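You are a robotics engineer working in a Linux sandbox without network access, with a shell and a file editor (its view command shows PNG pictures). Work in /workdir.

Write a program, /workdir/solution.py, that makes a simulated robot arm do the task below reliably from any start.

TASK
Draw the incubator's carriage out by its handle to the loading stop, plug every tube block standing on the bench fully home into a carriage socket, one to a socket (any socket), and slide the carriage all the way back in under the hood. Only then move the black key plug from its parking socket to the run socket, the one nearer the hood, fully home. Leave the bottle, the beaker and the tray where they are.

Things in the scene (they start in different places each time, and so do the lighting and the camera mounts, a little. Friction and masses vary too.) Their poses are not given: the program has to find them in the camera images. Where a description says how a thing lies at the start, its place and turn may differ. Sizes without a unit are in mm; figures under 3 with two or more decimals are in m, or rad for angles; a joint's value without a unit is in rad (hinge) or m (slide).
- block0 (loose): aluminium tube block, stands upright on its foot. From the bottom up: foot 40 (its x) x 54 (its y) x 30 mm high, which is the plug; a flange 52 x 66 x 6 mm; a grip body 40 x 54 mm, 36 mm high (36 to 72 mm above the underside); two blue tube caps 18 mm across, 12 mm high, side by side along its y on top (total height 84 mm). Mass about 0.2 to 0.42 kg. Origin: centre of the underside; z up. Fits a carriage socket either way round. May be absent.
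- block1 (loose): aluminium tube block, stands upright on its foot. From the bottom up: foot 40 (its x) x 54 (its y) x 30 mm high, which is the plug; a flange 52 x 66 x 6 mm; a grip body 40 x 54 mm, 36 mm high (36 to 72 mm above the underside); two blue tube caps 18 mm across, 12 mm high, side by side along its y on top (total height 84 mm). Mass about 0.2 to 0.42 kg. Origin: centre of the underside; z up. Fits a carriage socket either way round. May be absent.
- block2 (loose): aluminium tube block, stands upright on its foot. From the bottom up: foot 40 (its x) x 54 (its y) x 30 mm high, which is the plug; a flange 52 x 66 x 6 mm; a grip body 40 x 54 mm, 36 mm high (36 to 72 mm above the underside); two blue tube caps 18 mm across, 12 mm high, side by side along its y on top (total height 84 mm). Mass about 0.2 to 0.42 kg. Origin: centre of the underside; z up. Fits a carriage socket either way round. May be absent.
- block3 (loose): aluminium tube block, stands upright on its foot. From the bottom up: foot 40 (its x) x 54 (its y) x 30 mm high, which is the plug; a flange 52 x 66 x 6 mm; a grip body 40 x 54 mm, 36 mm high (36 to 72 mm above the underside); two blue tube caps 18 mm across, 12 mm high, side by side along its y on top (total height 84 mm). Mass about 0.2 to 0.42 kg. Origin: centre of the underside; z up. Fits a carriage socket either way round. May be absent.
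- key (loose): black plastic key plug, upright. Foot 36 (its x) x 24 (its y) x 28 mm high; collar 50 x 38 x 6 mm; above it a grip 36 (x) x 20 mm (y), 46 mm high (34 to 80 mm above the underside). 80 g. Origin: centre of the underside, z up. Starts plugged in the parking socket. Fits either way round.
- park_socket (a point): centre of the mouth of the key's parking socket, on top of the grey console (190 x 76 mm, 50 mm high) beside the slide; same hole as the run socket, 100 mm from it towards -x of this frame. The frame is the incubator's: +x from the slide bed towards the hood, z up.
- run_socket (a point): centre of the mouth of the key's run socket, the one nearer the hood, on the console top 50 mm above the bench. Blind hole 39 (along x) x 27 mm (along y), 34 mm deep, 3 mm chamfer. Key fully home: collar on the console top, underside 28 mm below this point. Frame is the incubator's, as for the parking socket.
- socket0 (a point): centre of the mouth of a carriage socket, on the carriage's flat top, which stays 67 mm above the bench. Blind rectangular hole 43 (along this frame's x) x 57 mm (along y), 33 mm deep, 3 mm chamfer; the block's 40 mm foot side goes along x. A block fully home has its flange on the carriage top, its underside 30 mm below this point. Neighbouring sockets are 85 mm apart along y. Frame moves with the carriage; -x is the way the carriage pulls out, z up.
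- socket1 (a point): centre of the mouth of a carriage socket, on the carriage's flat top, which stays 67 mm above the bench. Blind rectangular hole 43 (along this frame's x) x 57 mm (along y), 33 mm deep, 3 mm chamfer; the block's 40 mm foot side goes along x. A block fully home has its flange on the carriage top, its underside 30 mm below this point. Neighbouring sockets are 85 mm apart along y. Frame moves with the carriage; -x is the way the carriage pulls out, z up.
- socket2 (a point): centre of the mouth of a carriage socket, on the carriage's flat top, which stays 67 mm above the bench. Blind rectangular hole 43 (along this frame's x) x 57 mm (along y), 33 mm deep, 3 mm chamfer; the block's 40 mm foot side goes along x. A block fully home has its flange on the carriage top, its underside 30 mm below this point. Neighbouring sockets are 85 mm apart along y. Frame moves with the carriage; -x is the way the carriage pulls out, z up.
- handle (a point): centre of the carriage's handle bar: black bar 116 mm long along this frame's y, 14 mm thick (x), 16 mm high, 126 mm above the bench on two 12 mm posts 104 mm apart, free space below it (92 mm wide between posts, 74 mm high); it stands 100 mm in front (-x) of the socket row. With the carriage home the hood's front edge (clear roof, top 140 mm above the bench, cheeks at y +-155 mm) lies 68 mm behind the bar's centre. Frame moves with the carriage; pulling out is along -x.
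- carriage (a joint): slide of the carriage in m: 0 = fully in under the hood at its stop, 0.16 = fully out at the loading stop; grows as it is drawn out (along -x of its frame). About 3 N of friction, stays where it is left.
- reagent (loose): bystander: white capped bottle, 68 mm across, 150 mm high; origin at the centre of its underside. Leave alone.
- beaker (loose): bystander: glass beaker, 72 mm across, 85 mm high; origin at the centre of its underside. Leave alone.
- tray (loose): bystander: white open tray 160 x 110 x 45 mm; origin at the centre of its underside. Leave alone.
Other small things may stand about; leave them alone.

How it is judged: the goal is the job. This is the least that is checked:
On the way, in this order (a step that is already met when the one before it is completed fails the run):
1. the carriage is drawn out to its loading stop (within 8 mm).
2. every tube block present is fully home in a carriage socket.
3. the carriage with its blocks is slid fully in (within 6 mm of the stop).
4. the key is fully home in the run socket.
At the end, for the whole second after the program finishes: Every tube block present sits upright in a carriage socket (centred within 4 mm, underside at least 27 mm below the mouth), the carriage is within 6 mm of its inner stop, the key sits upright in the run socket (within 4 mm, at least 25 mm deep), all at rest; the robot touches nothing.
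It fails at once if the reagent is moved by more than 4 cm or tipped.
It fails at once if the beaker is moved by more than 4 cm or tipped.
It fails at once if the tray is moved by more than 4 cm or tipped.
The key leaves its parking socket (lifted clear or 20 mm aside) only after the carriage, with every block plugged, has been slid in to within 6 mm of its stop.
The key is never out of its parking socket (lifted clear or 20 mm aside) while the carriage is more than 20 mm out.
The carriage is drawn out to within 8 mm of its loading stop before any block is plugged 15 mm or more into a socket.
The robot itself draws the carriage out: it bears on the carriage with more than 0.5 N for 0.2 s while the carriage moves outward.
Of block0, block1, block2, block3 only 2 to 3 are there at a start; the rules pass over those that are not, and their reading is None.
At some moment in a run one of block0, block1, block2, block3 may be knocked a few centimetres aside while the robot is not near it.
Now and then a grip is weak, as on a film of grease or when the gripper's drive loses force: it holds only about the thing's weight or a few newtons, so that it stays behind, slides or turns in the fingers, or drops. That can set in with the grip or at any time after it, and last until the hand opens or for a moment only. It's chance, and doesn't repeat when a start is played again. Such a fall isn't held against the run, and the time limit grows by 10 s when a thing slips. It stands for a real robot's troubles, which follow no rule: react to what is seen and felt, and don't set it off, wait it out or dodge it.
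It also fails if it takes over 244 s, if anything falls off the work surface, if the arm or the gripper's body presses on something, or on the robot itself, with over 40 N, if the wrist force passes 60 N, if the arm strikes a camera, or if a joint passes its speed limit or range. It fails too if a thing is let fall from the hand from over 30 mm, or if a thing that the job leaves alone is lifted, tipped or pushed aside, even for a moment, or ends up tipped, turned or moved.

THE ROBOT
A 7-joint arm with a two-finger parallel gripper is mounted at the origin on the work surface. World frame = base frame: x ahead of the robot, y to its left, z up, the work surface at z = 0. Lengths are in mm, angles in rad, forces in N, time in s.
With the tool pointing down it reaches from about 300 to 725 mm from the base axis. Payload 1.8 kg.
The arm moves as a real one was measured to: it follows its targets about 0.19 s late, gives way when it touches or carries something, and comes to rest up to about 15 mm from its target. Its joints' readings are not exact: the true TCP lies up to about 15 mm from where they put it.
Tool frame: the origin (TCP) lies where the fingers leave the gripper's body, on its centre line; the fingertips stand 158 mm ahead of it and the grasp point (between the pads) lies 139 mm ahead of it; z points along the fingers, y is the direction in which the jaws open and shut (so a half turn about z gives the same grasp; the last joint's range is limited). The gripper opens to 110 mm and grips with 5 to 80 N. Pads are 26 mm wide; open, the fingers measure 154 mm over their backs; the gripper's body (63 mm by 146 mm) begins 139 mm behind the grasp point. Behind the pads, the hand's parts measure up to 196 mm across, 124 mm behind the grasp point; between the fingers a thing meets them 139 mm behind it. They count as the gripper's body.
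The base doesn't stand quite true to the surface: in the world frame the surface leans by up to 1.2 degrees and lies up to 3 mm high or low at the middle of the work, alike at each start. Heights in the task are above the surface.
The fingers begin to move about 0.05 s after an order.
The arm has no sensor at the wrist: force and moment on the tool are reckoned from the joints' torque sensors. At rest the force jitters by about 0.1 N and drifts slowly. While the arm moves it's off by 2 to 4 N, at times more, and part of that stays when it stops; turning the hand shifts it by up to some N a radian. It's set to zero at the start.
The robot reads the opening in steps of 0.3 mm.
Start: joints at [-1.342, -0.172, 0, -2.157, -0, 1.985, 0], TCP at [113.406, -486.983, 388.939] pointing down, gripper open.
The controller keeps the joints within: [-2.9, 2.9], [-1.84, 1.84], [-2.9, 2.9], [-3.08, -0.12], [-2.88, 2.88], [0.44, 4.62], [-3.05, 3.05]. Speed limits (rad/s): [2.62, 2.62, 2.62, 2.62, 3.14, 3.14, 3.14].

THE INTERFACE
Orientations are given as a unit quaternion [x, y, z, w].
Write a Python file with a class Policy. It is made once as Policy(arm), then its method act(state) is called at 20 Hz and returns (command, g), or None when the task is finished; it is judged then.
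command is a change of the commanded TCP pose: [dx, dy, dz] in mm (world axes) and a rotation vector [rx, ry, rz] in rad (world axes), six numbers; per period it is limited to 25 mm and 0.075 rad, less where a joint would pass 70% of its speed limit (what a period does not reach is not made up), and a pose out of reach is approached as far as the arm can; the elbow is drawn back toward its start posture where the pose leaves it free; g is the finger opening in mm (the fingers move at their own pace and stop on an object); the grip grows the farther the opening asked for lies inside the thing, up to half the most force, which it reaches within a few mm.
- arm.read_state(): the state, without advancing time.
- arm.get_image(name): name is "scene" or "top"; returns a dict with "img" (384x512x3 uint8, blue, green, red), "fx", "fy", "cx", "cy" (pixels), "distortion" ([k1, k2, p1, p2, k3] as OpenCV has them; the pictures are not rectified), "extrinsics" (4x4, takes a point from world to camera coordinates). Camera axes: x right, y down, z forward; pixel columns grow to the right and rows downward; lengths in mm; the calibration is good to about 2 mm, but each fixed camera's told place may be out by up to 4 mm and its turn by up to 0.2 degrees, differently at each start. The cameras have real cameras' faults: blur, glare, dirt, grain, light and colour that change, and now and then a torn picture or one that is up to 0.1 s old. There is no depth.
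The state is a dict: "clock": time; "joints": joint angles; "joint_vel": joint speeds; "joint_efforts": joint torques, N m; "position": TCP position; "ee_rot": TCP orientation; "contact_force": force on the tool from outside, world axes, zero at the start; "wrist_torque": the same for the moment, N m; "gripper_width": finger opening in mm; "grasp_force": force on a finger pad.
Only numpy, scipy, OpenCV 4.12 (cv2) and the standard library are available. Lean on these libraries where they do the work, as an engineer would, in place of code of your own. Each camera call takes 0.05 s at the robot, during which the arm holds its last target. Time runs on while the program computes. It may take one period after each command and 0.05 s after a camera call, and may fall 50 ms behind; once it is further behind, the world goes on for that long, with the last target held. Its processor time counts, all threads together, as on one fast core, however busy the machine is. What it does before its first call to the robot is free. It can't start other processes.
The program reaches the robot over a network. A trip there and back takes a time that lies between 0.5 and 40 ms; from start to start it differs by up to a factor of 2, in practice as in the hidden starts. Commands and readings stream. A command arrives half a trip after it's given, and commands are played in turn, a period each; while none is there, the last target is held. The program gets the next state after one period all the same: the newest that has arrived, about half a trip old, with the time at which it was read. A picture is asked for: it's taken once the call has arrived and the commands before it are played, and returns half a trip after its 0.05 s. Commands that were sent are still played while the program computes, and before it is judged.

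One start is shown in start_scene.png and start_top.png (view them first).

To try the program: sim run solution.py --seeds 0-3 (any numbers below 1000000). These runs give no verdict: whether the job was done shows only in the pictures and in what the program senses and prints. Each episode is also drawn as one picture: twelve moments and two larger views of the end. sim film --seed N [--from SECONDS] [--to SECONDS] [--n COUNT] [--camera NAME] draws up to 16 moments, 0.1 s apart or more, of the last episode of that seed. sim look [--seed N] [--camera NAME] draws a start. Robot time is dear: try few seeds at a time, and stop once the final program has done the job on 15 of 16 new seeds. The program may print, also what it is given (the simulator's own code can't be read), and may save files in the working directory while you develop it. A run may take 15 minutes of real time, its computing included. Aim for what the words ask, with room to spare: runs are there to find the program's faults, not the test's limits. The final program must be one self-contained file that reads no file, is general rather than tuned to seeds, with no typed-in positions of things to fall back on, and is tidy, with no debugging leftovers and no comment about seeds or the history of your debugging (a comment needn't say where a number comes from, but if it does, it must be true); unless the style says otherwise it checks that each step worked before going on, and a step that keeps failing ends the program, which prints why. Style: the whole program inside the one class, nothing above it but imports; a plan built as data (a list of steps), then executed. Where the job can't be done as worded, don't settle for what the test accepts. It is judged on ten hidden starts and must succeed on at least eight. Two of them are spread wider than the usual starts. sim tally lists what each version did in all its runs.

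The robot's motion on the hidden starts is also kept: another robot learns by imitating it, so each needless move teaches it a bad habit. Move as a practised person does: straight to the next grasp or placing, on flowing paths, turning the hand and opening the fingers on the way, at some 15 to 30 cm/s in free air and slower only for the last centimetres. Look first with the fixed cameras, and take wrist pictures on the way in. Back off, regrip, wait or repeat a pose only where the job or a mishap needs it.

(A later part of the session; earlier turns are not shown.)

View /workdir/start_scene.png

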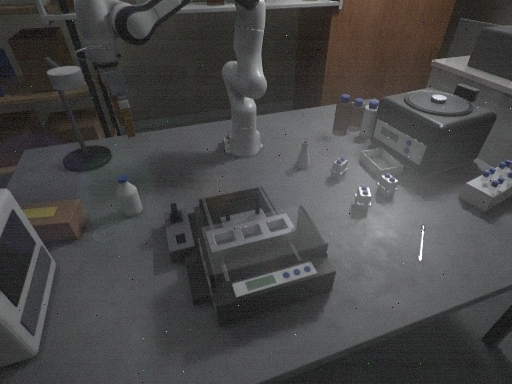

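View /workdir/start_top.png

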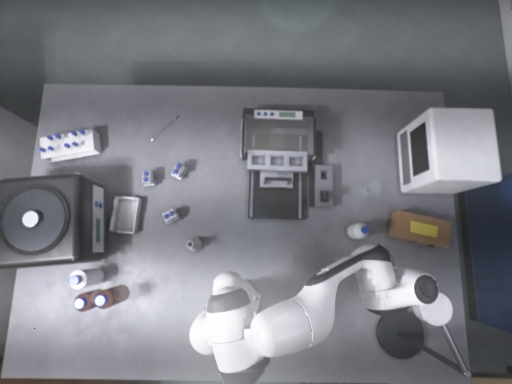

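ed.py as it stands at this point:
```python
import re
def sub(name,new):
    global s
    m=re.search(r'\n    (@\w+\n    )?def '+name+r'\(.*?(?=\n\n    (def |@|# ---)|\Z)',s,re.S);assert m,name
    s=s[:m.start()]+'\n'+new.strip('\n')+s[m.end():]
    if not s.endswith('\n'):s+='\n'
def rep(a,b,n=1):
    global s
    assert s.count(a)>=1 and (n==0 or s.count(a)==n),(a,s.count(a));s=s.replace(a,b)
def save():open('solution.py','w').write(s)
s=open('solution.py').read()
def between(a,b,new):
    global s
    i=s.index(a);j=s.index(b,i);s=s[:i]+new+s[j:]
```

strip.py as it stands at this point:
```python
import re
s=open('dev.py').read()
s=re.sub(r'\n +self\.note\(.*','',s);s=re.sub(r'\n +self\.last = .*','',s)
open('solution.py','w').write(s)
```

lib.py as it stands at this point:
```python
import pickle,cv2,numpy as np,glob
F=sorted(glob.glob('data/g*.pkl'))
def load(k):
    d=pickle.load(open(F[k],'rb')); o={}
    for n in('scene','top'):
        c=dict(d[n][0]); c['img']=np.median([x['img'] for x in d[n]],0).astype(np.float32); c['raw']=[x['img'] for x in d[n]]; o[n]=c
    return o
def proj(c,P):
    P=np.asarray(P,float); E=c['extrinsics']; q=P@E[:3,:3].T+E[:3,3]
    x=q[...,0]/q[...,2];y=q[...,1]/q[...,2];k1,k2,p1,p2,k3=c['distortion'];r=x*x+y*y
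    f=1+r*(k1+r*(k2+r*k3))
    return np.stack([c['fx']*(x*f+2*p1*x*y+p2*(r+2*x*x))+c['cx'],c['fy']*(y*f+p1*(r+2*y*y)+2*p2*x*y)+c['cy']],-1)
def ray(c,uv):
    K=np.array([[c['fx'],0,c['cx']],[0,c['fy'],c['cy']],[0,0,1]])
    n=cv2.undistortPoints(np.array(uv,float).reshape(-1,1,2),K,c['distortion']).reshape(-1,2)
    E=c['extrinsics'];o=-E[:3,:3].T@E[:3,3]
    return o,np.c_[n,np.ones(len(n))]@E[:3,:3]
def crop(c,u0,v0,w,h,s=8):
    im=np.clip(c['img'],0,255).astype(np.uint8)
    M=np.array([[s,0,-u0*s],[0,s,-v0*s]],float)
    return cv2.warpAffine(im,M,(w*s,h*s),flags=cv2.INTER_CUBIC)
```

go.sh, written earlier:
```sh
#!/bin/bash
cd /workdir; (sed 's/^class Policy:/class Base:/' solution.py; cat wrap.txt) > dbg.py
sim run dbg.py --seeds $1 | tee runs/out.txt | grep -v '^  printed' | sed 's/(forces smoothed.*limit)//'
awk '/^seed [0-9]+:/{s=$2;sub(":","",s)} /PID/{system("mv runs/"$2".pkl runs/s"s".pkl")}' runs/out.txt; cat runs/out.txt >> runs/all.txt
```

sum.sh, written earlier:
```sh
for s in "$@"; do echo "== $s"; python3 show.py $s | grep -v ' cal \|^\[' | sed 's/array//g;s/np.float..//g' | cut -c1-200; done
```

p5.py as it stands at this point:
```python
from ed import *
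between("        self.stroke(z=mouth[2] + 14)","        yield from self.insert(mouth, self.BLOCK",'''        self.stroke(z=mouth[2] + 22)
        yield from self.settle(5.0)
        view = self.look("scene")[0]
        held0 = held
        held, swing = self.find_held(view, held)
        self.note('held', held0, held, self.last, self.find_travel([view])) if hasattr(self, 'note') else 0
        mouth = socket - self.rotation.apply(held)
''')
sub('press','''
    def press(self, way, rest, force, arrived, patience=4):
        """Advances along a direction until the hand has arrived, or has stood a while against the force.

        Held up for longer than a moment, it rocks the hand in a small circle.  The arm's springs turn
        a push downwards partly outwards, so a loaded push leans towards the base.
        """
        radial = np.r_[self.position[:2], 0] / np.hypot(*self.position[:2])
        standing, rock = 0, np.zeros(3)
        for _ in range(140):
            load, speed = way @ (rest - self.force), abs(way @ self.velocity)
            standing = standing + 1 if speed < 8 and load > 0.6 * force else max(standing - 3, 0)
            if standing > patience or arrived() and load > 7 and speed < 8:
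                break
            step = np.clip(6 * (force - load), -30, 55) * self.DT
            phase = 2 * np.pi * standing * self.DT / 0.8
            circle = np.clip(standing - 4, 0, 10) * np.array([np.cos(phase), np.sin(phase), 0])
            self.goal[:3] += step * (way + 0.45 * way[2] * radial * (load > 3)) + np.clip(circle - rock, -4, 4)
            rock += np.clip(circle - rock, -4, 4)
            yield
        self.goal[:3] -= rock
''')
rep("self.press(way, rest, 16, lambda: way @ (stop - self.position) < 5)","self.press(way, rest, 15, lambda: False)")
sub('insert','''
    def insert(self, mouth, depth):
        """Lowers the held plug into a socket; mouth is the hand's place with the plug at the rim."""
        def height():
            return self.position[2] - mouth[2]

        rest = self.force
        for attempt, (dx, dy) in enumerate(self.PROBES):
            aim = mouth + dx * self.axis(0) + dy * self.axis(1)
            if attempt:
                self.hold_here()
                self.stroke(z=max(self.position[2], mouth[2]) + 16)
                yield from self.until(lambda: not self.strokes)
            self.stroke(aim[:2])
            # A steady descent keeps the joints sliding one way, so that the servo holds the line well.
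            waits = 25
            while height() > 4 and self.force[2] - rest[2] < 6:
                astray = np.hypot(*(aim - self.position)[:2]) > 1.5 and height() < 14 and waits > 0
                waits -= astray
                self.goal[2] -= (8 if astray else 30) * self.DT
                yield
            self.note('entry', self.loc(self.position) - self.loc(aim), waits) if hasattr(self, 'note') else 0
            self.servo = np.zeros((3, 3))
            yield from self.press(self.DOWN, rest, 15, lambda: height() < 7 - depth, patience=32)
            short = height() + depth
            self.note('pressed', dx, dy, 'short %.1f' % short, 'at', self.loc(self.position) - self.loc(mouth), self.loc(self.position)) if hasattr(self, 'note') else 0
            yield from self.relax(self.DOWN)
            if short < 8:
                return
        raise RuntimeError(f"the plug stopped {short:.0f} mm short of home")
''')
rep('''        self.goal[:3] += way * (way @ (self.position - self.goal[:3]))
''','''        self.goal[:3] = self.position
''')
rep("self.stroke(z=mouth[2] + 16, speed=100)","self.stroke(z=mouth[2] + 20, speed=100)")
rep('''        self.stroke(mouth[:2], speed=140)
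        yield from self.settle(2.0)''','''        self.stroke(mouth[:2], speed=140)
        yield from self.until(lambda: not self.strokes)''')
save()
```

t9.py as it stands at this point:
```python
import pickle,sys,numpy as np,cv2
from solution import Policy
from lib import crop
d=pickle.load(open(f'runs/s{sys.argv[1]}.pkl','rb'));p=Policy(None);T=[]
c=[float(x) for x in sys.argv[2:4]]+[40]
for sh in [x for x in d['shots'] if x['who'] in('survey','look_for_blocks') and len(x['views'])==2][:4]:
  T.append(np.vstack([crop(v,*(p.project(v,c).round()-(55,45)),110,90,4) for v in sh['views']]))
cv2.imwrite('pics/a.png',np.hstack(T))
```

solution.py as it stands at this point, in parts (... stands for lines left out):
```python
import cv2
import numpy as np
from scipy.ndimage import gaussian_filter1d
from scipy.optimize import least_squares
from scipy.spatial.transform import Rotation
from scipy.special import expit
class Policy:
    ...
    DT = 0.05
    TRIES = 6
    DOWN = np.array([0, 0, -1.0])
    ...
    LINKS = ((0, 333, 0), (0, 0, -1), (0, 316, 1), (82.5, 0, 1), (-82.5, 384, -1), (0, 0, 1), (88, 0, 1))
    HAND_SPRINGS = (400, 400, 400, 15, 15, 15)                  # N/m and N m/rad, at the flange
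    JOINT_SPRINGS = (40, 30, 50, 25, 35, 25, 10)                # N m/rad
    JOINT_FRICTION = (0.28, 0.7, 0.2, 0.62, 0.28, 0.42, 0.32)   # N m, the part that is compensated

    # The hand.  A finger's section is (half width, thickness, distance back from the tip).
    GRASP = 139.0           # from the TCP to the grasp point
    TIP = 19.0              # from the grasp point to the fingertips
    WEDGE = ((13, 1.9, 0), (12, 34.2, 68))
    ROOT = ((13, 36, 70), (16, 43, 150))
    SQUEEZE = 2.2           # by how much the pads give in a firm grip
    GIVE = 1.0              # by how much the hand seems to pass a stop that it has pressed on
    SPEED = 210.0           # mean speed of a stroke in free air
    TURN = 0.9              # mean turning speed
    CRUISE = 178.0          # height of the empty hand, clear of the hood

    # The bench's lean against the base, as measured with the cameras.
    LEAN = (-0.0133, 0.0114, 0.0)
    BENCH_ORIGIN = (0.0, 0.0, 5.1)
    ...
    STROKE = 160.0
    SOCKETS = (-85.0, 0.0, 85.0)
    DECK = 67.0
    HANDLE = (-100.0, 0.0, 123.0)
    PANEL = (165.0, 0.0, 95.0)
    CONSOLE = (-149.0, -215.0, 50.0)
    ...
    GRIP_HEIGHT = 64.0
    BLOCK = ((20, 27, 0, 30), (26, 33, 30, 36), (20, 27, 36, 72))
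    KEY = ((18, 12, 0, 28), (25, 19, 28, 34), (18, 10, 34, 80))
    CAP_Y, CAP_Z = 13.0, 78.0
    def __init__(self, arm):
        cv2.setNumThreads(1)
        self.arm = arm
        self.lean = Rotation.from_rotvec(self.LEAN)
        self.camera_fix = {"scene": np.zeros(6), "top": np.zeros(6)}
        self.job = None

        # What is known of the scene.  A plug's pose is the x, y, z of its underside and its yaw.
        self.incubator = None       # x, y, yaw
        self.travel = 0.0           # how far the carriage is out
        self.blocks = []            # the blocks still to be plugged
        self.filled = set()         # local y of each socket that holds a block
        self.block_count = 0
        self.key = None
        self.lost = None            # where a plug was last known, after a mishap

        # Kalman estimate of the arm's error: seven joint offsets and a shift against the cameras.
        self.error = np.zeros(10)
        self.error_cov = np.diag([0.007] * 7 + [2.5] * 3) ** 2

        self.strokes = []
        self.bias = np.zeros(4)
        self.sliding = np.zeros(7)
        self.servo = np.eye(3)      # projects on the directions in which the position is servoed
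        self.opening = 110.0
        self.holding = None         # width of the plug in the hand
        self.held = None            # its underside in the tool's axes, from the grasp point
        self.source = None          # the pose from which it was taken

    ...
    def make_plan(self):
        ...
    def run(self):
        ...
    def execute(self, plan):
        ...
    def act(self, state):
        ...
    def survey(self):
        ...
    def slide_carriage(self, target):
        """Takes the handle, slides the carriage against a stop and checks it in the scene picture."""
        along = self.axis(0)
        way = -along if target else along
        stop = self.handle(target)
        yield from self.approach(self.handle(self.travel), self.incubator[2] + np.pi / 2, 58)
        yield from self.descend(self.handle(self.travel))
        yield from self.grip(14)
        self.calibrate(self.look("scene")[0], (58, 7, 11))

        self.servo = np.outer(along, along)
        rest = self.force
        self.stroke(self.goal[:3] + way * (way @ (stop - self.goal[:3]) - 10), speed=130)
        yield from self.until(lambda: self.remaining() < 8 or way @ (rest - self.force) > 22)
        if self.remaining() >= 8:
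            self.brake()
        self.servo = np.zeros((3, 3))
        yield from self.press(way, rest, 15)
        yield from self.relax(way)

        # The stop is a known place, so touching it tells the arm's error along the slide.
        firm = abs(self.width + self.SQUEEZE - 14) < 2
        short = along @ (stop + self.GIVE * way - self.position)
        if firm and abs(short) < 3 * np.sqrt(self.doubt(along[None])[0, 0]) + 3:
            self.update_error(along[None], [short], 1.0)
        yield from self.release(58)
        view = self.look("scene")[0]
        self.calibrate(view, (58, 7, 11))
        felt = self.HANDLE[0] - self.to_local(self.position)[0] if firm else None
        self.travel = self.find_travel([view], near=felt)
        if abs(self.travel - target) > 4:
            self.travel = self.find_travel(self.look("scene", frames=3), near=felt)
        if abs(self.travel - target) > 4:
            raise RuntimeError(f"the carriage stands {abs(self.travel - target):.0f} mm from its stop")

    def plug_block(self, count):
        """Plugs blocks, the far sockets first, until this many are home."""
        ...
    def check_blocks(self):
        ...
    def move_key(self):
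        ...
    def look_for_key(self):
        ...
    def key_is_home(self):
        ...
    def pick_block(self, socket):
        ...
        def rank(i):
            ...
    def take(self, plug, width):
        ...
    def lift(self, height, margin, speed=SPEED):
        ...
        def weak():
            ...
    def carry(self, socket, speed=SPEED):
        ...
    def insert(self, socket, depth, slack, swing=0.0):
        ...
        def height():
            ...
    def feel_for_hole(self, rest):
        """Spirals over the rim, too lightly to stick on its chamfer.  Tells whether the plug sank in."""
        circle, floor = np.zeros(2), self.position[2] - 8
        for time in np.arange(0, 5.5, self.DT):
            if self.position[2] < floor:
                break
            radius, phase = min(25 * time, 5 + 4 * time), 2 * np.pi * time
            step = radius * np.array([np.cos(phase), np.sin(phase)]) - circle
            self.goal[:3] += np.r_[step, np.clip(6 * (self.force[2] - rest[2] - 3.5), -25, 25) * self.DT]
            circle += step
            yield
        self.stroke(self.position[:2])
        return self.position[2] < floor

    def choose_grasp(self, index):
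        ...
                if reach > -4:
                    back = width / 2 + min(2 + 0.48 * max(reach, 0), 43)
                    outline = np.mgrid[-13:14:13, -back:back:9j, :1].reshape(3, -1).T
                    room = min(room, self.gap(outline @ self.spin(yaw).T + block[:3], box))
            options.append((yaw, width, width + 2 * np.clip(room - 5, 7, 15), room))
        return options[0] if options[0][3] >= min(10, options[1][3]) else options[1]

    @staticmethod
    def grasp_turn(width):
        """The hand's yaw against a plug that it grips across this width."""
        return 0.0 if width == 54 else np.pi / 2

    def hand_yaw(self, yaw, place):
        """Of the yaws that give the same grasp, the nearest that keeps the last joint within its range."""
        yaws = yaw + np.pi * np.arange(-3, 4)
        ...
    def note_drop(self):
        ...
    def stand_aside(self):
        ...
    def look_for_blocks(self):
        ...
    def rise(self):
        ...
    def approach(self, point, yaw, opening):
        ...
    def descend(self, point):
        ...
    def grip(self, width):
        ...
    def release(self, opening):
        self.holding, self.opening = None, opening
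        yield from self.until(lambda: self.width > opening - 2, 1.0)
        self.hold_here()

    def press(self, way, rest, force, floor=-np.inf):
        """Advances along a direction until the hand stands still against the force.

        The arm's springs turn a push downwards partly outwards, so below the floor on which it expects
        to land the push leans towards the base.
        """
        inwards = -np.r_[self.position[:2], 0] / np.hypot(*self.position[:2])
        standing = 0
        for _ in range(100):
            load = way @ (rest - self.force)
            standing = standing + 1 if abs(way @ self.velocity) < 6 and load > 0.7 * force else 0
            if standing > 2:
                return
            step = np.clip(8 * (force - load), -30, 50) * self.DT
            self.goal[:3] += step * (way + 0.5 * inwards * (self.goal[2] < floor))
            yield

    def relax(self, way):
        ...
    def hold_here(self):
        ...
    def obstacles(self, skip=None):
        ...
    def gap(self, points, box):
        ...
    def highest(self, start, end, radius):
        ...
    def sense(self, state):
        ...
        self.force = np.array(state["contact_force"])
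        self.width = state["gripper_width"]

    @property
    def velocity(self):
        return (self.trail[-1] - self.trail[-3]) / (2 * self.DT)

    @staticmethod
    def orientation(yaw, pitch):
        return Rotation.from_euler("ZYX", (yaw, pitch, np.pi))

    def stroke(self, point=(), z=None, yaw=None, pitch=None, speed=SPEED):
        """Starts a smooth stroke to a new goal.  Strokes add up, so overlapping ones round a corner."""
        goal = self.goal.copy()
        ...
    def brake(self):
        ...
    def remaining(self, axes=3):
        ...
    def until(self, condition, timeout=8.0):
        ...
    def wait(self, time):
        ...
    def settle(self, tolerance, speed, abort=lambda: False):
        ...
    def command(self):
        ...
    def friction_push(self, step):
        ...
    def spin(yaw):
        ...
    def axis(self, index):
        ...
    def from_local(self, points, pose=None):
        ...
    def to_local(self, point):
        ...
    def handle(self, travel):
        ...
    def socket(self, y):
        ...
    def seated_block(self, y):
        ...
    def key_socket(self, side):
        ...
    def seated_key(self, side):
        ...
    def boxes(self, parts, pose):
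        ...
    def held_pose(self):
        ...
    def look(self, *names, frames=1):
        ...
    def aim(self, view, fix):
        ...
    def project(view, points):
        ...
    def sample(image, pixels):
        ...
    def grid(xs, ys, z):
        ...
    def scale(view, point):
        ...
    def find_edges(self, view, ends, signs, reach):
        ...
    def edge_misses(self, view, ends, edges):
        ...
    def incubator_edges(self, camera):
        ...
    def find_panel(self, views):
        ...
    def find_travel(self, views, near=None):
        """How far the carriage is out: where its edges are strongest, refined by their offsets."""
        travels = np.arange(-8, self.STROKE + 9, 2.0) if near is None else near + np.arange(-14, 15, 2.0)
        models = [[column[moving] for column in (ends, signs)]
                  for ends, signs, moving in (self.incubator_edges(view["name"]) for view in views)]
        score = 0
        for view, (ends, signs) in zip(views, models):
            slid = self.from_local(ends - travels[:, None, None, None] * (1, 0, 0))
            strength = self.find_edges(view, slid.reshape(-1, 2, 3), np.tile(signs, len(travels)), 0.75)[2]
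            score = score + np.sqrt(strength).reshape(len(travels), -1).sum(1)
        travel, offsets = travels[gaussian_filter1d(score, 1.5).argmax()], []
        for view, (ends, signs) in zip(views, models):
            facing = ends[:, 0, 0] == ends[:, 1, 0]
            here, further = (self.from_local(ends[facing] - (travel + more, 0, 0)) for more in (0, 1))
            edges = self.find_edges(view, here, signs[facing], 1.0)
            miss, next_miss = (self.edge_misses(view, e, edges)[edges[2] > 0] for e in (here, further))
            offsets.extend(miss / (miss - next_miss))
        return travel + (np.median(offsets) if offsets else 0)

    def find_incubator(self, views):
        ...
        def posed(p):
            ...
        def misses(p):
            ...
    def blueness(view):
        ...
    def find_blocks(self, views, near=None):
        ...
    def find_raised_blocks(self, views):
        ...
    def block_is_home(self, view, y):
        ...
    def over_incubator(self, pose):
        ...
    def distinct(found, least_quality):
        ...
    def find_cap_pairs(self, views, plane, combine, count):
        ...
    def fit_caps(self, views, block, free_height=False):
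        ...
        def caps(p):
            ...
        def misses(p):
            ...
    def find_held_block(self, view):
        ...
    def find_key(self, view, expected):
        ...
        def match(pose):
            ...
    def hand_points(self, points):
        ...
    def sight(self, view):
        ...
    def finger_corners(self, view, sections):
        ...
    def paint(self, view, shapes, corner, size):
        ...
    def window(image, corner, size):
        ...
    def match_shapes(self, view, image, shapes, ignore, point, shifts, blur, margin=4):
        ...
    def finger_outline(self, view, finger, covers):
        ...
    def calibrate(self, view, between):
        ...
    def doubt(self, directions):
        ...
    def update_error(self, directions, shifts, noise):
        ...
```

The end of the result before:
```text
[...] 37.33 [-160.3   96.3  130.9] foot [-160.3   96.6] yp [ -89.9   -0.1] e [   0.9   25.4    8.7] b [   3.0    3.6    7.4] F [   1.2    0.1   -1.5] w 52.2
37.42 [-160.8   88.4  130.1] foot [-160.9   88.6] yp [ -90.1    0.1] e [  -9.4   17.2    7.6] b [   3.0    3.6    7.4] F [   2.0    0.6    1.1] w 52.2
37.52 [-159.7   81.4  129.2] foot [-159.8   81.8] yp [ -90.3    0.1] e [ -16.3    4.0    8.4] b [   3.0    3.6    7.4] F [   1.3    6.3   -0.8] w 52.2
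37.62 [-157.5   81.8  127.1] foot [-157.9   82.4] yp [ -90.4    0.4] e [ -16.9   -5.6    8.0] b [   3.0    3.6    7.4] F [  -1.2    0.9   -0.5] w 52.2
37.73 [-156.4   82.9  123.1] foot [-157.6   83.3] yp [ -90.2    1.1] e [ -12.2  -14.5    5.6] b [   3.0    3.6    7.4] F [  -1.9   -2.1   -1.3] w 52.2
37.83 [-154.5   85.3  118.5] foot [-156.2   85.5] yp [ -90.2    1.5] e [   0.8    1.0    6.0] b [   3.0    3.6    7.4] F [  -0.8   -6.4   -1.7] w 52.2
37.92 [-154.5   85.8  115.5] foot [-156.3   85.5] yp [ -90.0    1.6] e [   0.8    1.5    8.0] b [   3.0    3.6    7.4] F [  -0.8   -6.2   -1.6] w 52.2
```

```bash
cd /workdir && cp dev.py solution.py && cat > e.py <<'EOF'
from ed import *
rep("    GIVE = 1.0              # by how much the hand seems to pass a stop that it has pressed on\n","")
rep("stop + self.GIVE * way - self.position","stop - self.position")
rep('''            raise RuntimeError(f"the carriage stands {abs(self.travel - target):.0f} mm from its stop")
''','''            raise RuntimeError(f"the carriage stands {abs(self.travel - target):.0f} mm from its stop")
        self.travel_fix += target - self.travel
        self.travel = target
''')
rep("return travel + (np.median(offsets) if offsets else 0)","return travel + (np.median(offsets) if offsets else 0) + self.travel_fix")
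rep('''        self.blocks = []            # the''','''        self.travel_fix = 0.0       # by how much the camera misjudged that at the last stop
        self.blocks = []            # the''')
rep('''        The arm's springs turn a push downwards partly outwards, so below the floor on which it expects
        to land the push leans towards the base.
        """
        inwards = -np.r_[self.position[:2], 0] / np.hypot(*self.position[:2])
''','''        Below the floor on which it expects to land, a push downwards leans inwards.
        """
''')
rep("0.5 * inwards *","0.5 * self.inwards *")
rep('''    @staticmethod
    def orientation(''','''    @property
    def inwards(self):
        """Towards the base.  The arm's springs turn a push downwards partly the other way."""
        return -np.r_[self.position[:2], 0] / np.hypot(*self.position[:2])

    @staticmethod
    def orientation(''')
rep('''            step = radius * np.array([np.cos(phase), np.sin(phase)]) - circle
''','''            step = (radius * self.spin(phase) @ self.inwards + min(20 * time, 4) * self.inwards)[:2] - circle
''')
save()
EOF
python3 e.py; cp solution.py dev.py; ./go.sh 12,14,15 | grep -v ': ok'; sh sum.sh 12 14 15 | grep -v "check\|relook"; python3 strip.py
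```

```text
seed 12: ran (51.26 s, 1.41 s of it while the program computed)
  peaks : {'wrist_N': 14.17, 'joint_speed': 0.59}
    44.6 s, move the key: the grip was too weak and had to be renewed
    done
    PID 4295 dq [ 5.2  5.3  3.3 -7.1  3.2 -4.6  0. ] [-0.4  3.6 -1.5]
seed 14: ran (42.63 s, 1.6 s of it while the program computed)
  peaks : {'wrist_N': 16.35, 'joint_speed': 0.29}
    done
    PID 4296 dq [ 5.8  2.9  4.6 -7.7  3.4 -6.5 -0. ] [-2.6  2.2  0.6]
seed 15: ran (40.98 s, 1.44 s of it while the program computed)
  peaks : {'wrist_N': 16.75, 'joint_speed': 0.43}
    done
    PID 4298 dq [ 4.7  2.4  4.4 -7.6  2.  -5.8 -0. ] [-1.3  2.1  0.6]
seed 12 drawn, picture: /workdir/pics/film_52_12.png
seed 14 drawn, picture: /workdir/pics/film_52_14.png
seed 15 drawn, picture: /workdir/pics/film_52_15.png
3 run
== 12
7.03 touch [-7.9]
7.38 travel 157.82571153265 -7.852450909270921
13.84 held [-0.3  0.  63.7] {'score': 0.91, 'was': ([-2.3, -0. , 62.7]), 'caps': ([ -4.3,   0. , -17.3]), 'side': 4.0, 'swing': 0.0, 'edge': 6.1} travel 160.1
14.54 entry [ 0.4 -0.2  3.2] 19
15.64 pressed short -2.0 at [  1.    0.2 -32. ] [-158.2  -84.1   98.7]
22.89 held [ 5.3  0.  64.1] {'score': 0.81, 'was': ([ 3.3, -0. , 64.1]), 'caps': ([  3.3,   0. , -16.9]), 'side': 2.0, 'swing': 0.0, 'edge': 5.9} travel 160.0
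23.59 entry [ 0.3 -0.7  3.9] 20
24.69 pressed short -1.3 at [  0.9  -0.4 -31.3] [-158.    -5.8   99.9]
32.85 held [-2.7  0.  66.8] {'score': 0.72, 'was': ([-1.2, -0. , 63.4]), 'caps': ([ -1.2,   0. , -14.1]), 'side': 1.0, 'swing': -0.03, 'edge': 4.1} travel 160.3
33.50 entry [0.1 0.6 3.3] 20
34.45 search 0.80 [-158.3   88.4  121.9]
35.20 pressed short -3.6 at [  1.3  -2.8 -33.6] [-157.7   85.8  100.2]
40.36 touch [-0.6]
40.71 travel 2.2433419515095356 -0.5869940438814221
43.71 WEAK 11 35.088 move_key/lift/settle/until
47.26 entry [-1.1 -0.1  2.5] 20
48.31 pressed short 0.0 at [ -0.7   0.1 -28. ] [ -99.6 -215.    85.6]
49.71 key [11.5 50.7] 0.34667987 [ -69. -215.   50.]
== 14
8.22 touch [-8.6]
8.57 travel 159.03344863098962 -8.56017926746381
14.78 held [-2.8  0.  63.1] {'score': 0.82, 'was': ([-3.8, -0. , 62.1]), 'caps': ([ -3.8,   0. , -17.9]), 'side': 1.0, 'swing': 0.0, 'edge': 6.9} travel 159.4
15.48 entry [1.8 0.3 2.3] 18
17.28 search 1.65 [-156.8   -3.7  120.1]
18.03 pressed short -2.1 at [  1.4  -0.1 -32.1] [-156.8   -2.5   98. ]
25.38 held [-0.3  0.  63.6] {'score': 0.85, 'was': ([-0.3,  0. , 63.6]), 'caps': ([ -1.3,   0. , -17.4]), 'side': 1.0, 'swing': 0.0, 'edge': 7.4} travel 159.0
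26.13 entry [-1.   0.2  2.4] 20
26.73 search 0.50 [-158.7   82.9  121.3]
27.48 pressed short -0.4 at [  0.6  -0.6 -30.4] [-157.3   84.8  100.2]
32.63 touch [-0.5]
32.99 travel 1.4123209097625273 -0.5220507823845922
38.64 entry [-0.8 -0.2  3.3] 20
39.64 pressed short 0.2 at [ -0.4  -0.1 -27.8] [ -99.4 -217.2   86.8]
41.04 key [ 7.  51.5] 0.339333 [ -93. -223.   50.]
== 15
7.89 touch [-7.8]
8.24 travel 158.92529067480535 -7.772212390606553
14.69 held [-1.8  0.  61.2] {'score': 0.87, 'was': ([-2.3,  0. , 61.2]), 'caps': ([  0.7,   0. , -19.8]), 'side': -2.5, 'swing': 0.0, 'edge': 5.5} travel 160.1
15.39 entry [0.6 0.3 3.4] 20
16.44 pressed short -0.7 at [  1.2  -0.1 -30.7] [-158.1   -1.1   97.5]
24.35 held [ 0.6  0.  64. ] {'score': 0.83, 'was': ([-3.3,  0. , 62.5]), 'caps': ([ -3.3,   0. , -17. ]), 'side': 1.5, 'swing': 0.03, 'edge': 3.9} travel 160.1
25.05 entry [-0.2 -0.4  3.3] 20
26.05 pressed short -1.3 at [  0.8   1.2 -31.3] [-158.1   86.5   99.6]
31.20 touch [-0.5]
31.56 travel 1.8163329995323534 -0.5355952055025494
37.01 entry [-0.6 -0.1  2.7] 20
38.01 pressed short 0.3 at [  0.3   0.6 -27.7] [ -98.6 -214.9   86.9]
39.41 key [10.1 51.5] 0.3278277 [ -69. -215.   50.]
```

```bash
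cd /workdir && cp dev.py solution.py && cat > e.py <<'EOF'
from ed import *
rep('''        self.travel_fix += target - self.travel
        self.travel = target
''','''        self.travel, self.travel_fix = target, target - self.travel
''')
rep('''if firm else None
''','''if firm else None
        self.travel_fix = 0.0
''')
save()
EOF
python3 e.py; cp solution.py dev.py; python3 strip.py; awk 'length>120{print FNR}' solution.py; md5sum solution.py; sim run solution.py --seeds 100-103 | tee -a runs/final.txt
```

```text
c2d05de0842d103c8d8d5e13fd274c7b  solution.py
seed 100: ran (55.11 s, 0.68 s of it while the program computed)
  peaks (forces smoothed over 0.04 s; joint_speed as a share of its limit): {'wrist_N': 14.38, 'joint_speed': 0.47}
  printed:
    0.1 s, look at the bench: ok
    7.6 s, draw the carriage out: ok
    18.8 s, plug block 1: ok
    28.1 s, plug block 2: ok
    40.6 s, plug block 3: ok
    41.7 s, check the blocks: ok
    45.8 s, slide the carriage in: ok
    53.7 s, move the key: ok
    done
seed 101: ran (39.64 s, 0.9 s of it while the program computed)
  peaks (forces smoothed over 0.04 s; joint_speed as a share of its limit): {'wrist_N': 17.44, 'joint_speed': 0.3}
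  printed:
    0.1 s, look at the bench: ok
    8.1 s, draw the carriage out: ok
    16.1 s, plug block 1: ok
    25.3 s, plug block 2: ok
    26.4 s, check the blocks: ok
    30.2 s, slide the carriage in: ok
    38.1 s, move the key: ok
    done
seed 102: ran (41.78 s, 0.98 s of it while the program computed)
  peaks (forces smoothed over 0.04 s; joint_speed as a share of its limit): {'wrist_N': 17.86, 'joint_speed': 0.29}
  printed:
    0.1 s, look at the bench: ok
    7.3 s, draw the carriage out: ok
    16.3 s, plug block 1: ok
    27.0 s, plug block 2: ok
    28.1 s, check the blocks: ok
    32.1 s, slide the carriage in: ok
    40.3 s, move the key: ok
    done
seed 103: ran (40.31 s, 0.77 s of it while the program computed)
  peaks (forces smoothed over 0.04 s; joint_speed as a share of its limit): {'wrist_N': 16.87, 'joint_speed': 0.26}
  printed:
    0.1 s, look at the bench: ok
    7.1 s, draw the carriage out: ok
    15.9 s, plug block 1: ok
    25.7 s, plug block 2: ok
    26.8 s, check the blocks: ok
    30.8 s, slide the carriage in: ok
    38.9 s, move the key: ok
    done
seed 100 drawn, picture: /workdir/pics/film_56_100.png
seed 101 drawn, picture: /workdir/pics/film_56_101.png
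seed 102 drawn, picture: /workdir/pics/film_56_102.png
seed 103 drawn, picture: /workdir/pics/film_56_103.png
4 run
```

```bash
cd /workdir && cat > ends.py <<'EOF'
import sys,glob,cv2,numpy as np,os
T=[]
for s in sys.argv[1:]:
    a=cv2.imread(max(glob.glob(f'pics/film_*_{s}.png'),key=os.path.getmtime))[675:]
    b=np.hstack([a[80:330,90:470],a[130:380,730:1130]]);b=cv2.resize(b,None,fx=1.25,fy=1.25,interpolation=cv2.INTER_CUBIC);b=np.uint8(np.clip(b*(130/np.median(b)),0,255));cv2.putText(b,s,(5,20),0,.7,(0,0,255),2);T.append(b)
T+=[T[0]*0]*(len(T)%2);cv2.imwrite('pics/a.png',np.vstack([np.hstack(T[i:i+2]) for i in range(0,len(T),2)]))
EOF
python3 ends.py 100 101 102 103
```

View /workdir/pics/a.png

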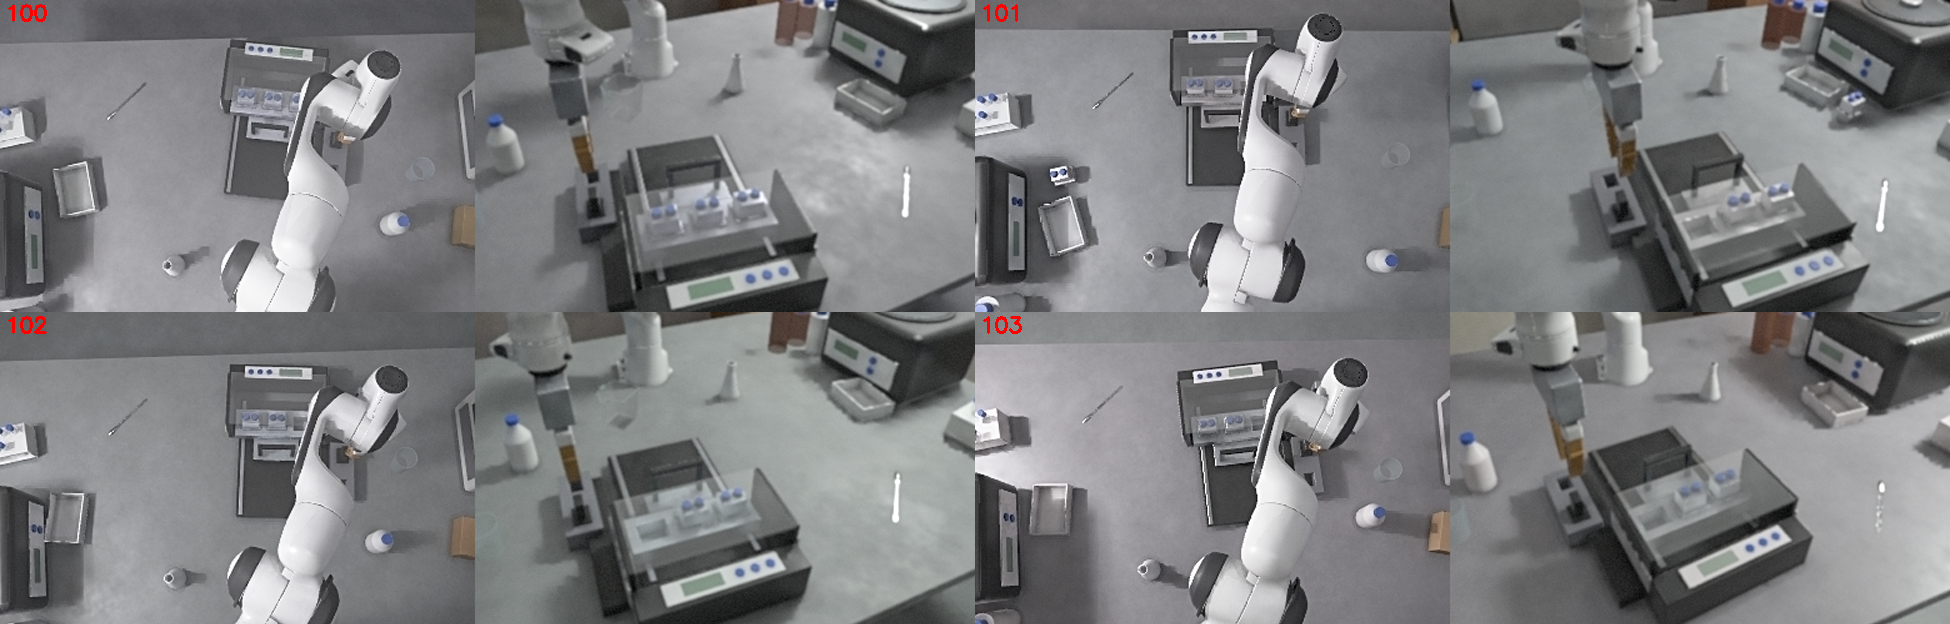

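```bash
cd /workdir && cat grab.py; ls data | wc -l; sim run grab.py --seeds 101 | tail -5; ls -t data | head -2
```

View /workdir/pics/film_56_101.png

```text
import numpy as np, pickle, time, os
class Policy:
    def __init__(s, arm):
        s.arm=arm
    def act(s, st):
        d={'state':st}
        for n in ('scene','top'):
            d[n]=[s.arm.get_image(n) for _ in range(4)]
        k=len([f for f in os.listdir('data') if f.startswith('g')])
        pickle.dump(d,open(f'data/g{k:02d}_{os.getpid()}.pkl','wb'))
        print(k,os.getpid())
        return None
18
seed 101: ran (1.72 s)
  peaks (forces smoothed over 0.04 s; joint_speed as a share of its limit): {'wrist_N': 0.07, 'joint_speed': 0.0}
  printed:
    16 17684
1 run
g16_17684.pkl
probe.pkl
```

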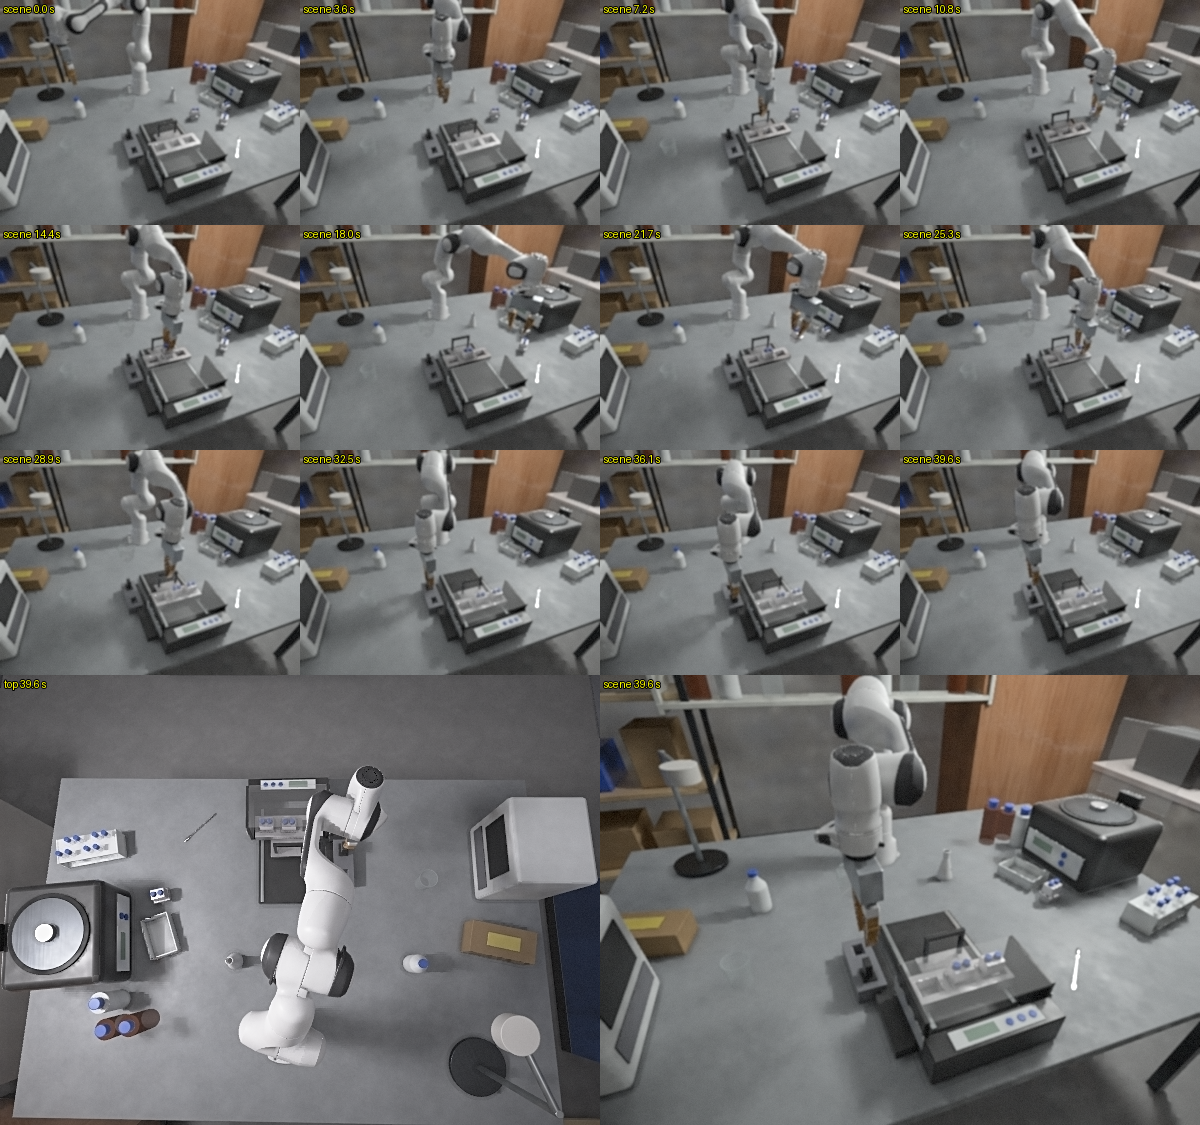

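```bash
cd /workdir && cat > t12.py <<'EOF'
import pickle,glob,numpy as np,cv2,time,sys
from solution import Policy
from lib import crop
np.set_printoptions(precision=2,suppress=True,linewidth=200)
class Arm:
    def __init__(s,d):s.d=d;s.i=0
    def get_image(s,n):s.i+=1;return s.d[n][s.i%4]
p=Policy(Arm(pickle.load(open(sorted(glob.glob('data/g*'))[int(sys.argv[1])],'rb'))));v=p.look('scene','top',frames=3);p.find_incubator(v);print(p.incubator,p.camera_fix)
fc=p.fit_caps
def w(*a):
    r=fc(*a);print('  ',a[1],r);return r
p.fit_caps=w
for vv in (v,v[:1],v[1:]):print(p.find_blocks(vv))
cv2.imwrite('pics/a.png',np.hstack([crop(x,*(p.project(x,[490,450,50]).round()-50),100,100,8) for x in v]))
EOF
OMP_NUM_THREADS=1 python3 t12.py 16
```

View /workdir/pics/a.png

```text
[752.93   4.5    0.03] {'scene': array([ 0.1 , -0.89,  0.04, -0.94, -0.47, -0.57]), 'top': array([ 0.29, -0.17,  1.83,  0.1 ,  0.24,  0.74])}
   [583.   402.     0.     0.79] (array([583.53, 404.8 ,   0.  ,   0.78]), np.float64(0.7598558675868492))
   [466.   258.     0.     2.75] (array([462.77, 260.75,   0.  ,   2.92]), np.float64(0.9436739960569613))
   [472.   504.     0.     0.39] (array([470.25, 507.12,   0.  ,   0.24]), np.float64(0.6258937641732725))
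   [ 109.   -489.      0.      2.36] (array([ 109.  , -489.  ,    0.  ,    2.36]), 0.0)
   [367.   615.     0.     0.79] (array([367.  , 615.  ,   0.  ,   0.79]), 0.0)
   [319.   672.     0.     0.79] (array([319.  , 672.  ,   0.  ,   0.79]), 0.0)
   [ 211.   -504.      0.      0.39] (array([ 211.  , -504.  ,    0.  ,    0.39]), 0.0)
   [346.   648.     0.     0.79] (array([346.  , 648.  ,   0.  ,   0.79]), 0.0)
   [460.   534.     0.     1.57] (array([460.  , 534.  ,   0.  ,   1.57]), 0.0)
   [ 139.   -486.      0.      0.39] (array([ 139.  , -486.  ,    0.  ,    0.39]), 0.0)
[array([462.77, 260.75,   0.  ,   2.92]), array([583.53, 404.8 ,   0.  ,   0.78])]
   [ 109.   -489.      0.      2.36] (array([ 109.  , -489.  ,    0.  ,    2.36]), 0.0)
   [475.   501.     0.     0.39] (array([475.  , 501.  ,   0.  ,   0.39]), 0.0)
   [469.   258.     0.     2.75] (array([464.26, 259.21,   0.  ,   2.91]), np.float64(0.929338556532655))
   [319.   672.     0.     0.79] (array([319.  , 672.  ,   0.  ,   0.79]), 0.0)
   [586.   402.     0.     0.79] (array([586.  , 402.  ,   0.  ,   0.79]), 0.0)
   [370.   621.     0.     0.79] (array([370.  , 621.  ,   0.  ,   0.79]), 0.0)
   [346.   648.     0.     0.79] (array([346.  , 648.  ,   0.  ,   0.79]), 0.0)
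   [457.   528.     0.     1.18] (array([457.  , 528.  ,   0.  ,   1.18]), 0.0)
   [ 139.   -486.      0.      0.39] (array([ 139.  , -486.  ,    0.  ,    0.39]), 0.0)
[array([464.26, 259.21,   0.  ,   2.91])]
   [583.   405.     0.     0.79] (array([584.07, 405.47,   0.  ,   0.79]), np.float64(0.9801644776688697))
   [463.   261.     0.     2.75] (array([462.54, 261.41,   0.  ,   2.92]), np.float64(0.980150255624502))
   [469.   507.     0.     0.39] (array([470.57, 507.41,   0.  ,   0.2 ]), np.float64(0.8892931442126379))
   [ 223.   -498.      0.      0.39] (array([ 223.  , -498.  ,    0.  ,    0.39]), 0.0)
   [382.   624.     0.     2.75] (array([382.  , 624.  ,   0.  ,   2.75]), 0.0)
   [ 157.   -525.      0.      0.39] (array([ 157.22, -529.77,    0.  ,    0.39]), np.float64(0.43373605865100595))
   [268.   726.     0.     1.57] (array([254.89, 721.72,   0.  ,   1.63]), np.float64(0.4457291444521836))
   [286.   414.     0.     1.96] (array([286.86, 411.97,   0.  ,   1.99]), np.float64(0.5545758855485828))
   [ 133.   -486.      0.      0.39] (array([ 135.44, -486.15,    0.  ,    0.5 ]), np.float64(0.3786015760168219))
   [376.   447.     0.     1.96] (array([373.71, 442.85,   0.  ,   1.89]), np.float64(0.5215458962271264))
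[array([584.07, 405.47,   0.  ,   0.79]), array([462.54, 261.41,   0.  ,   2.92]), array([470.57, 507.41,   0.  ,   0.2 ])]
```

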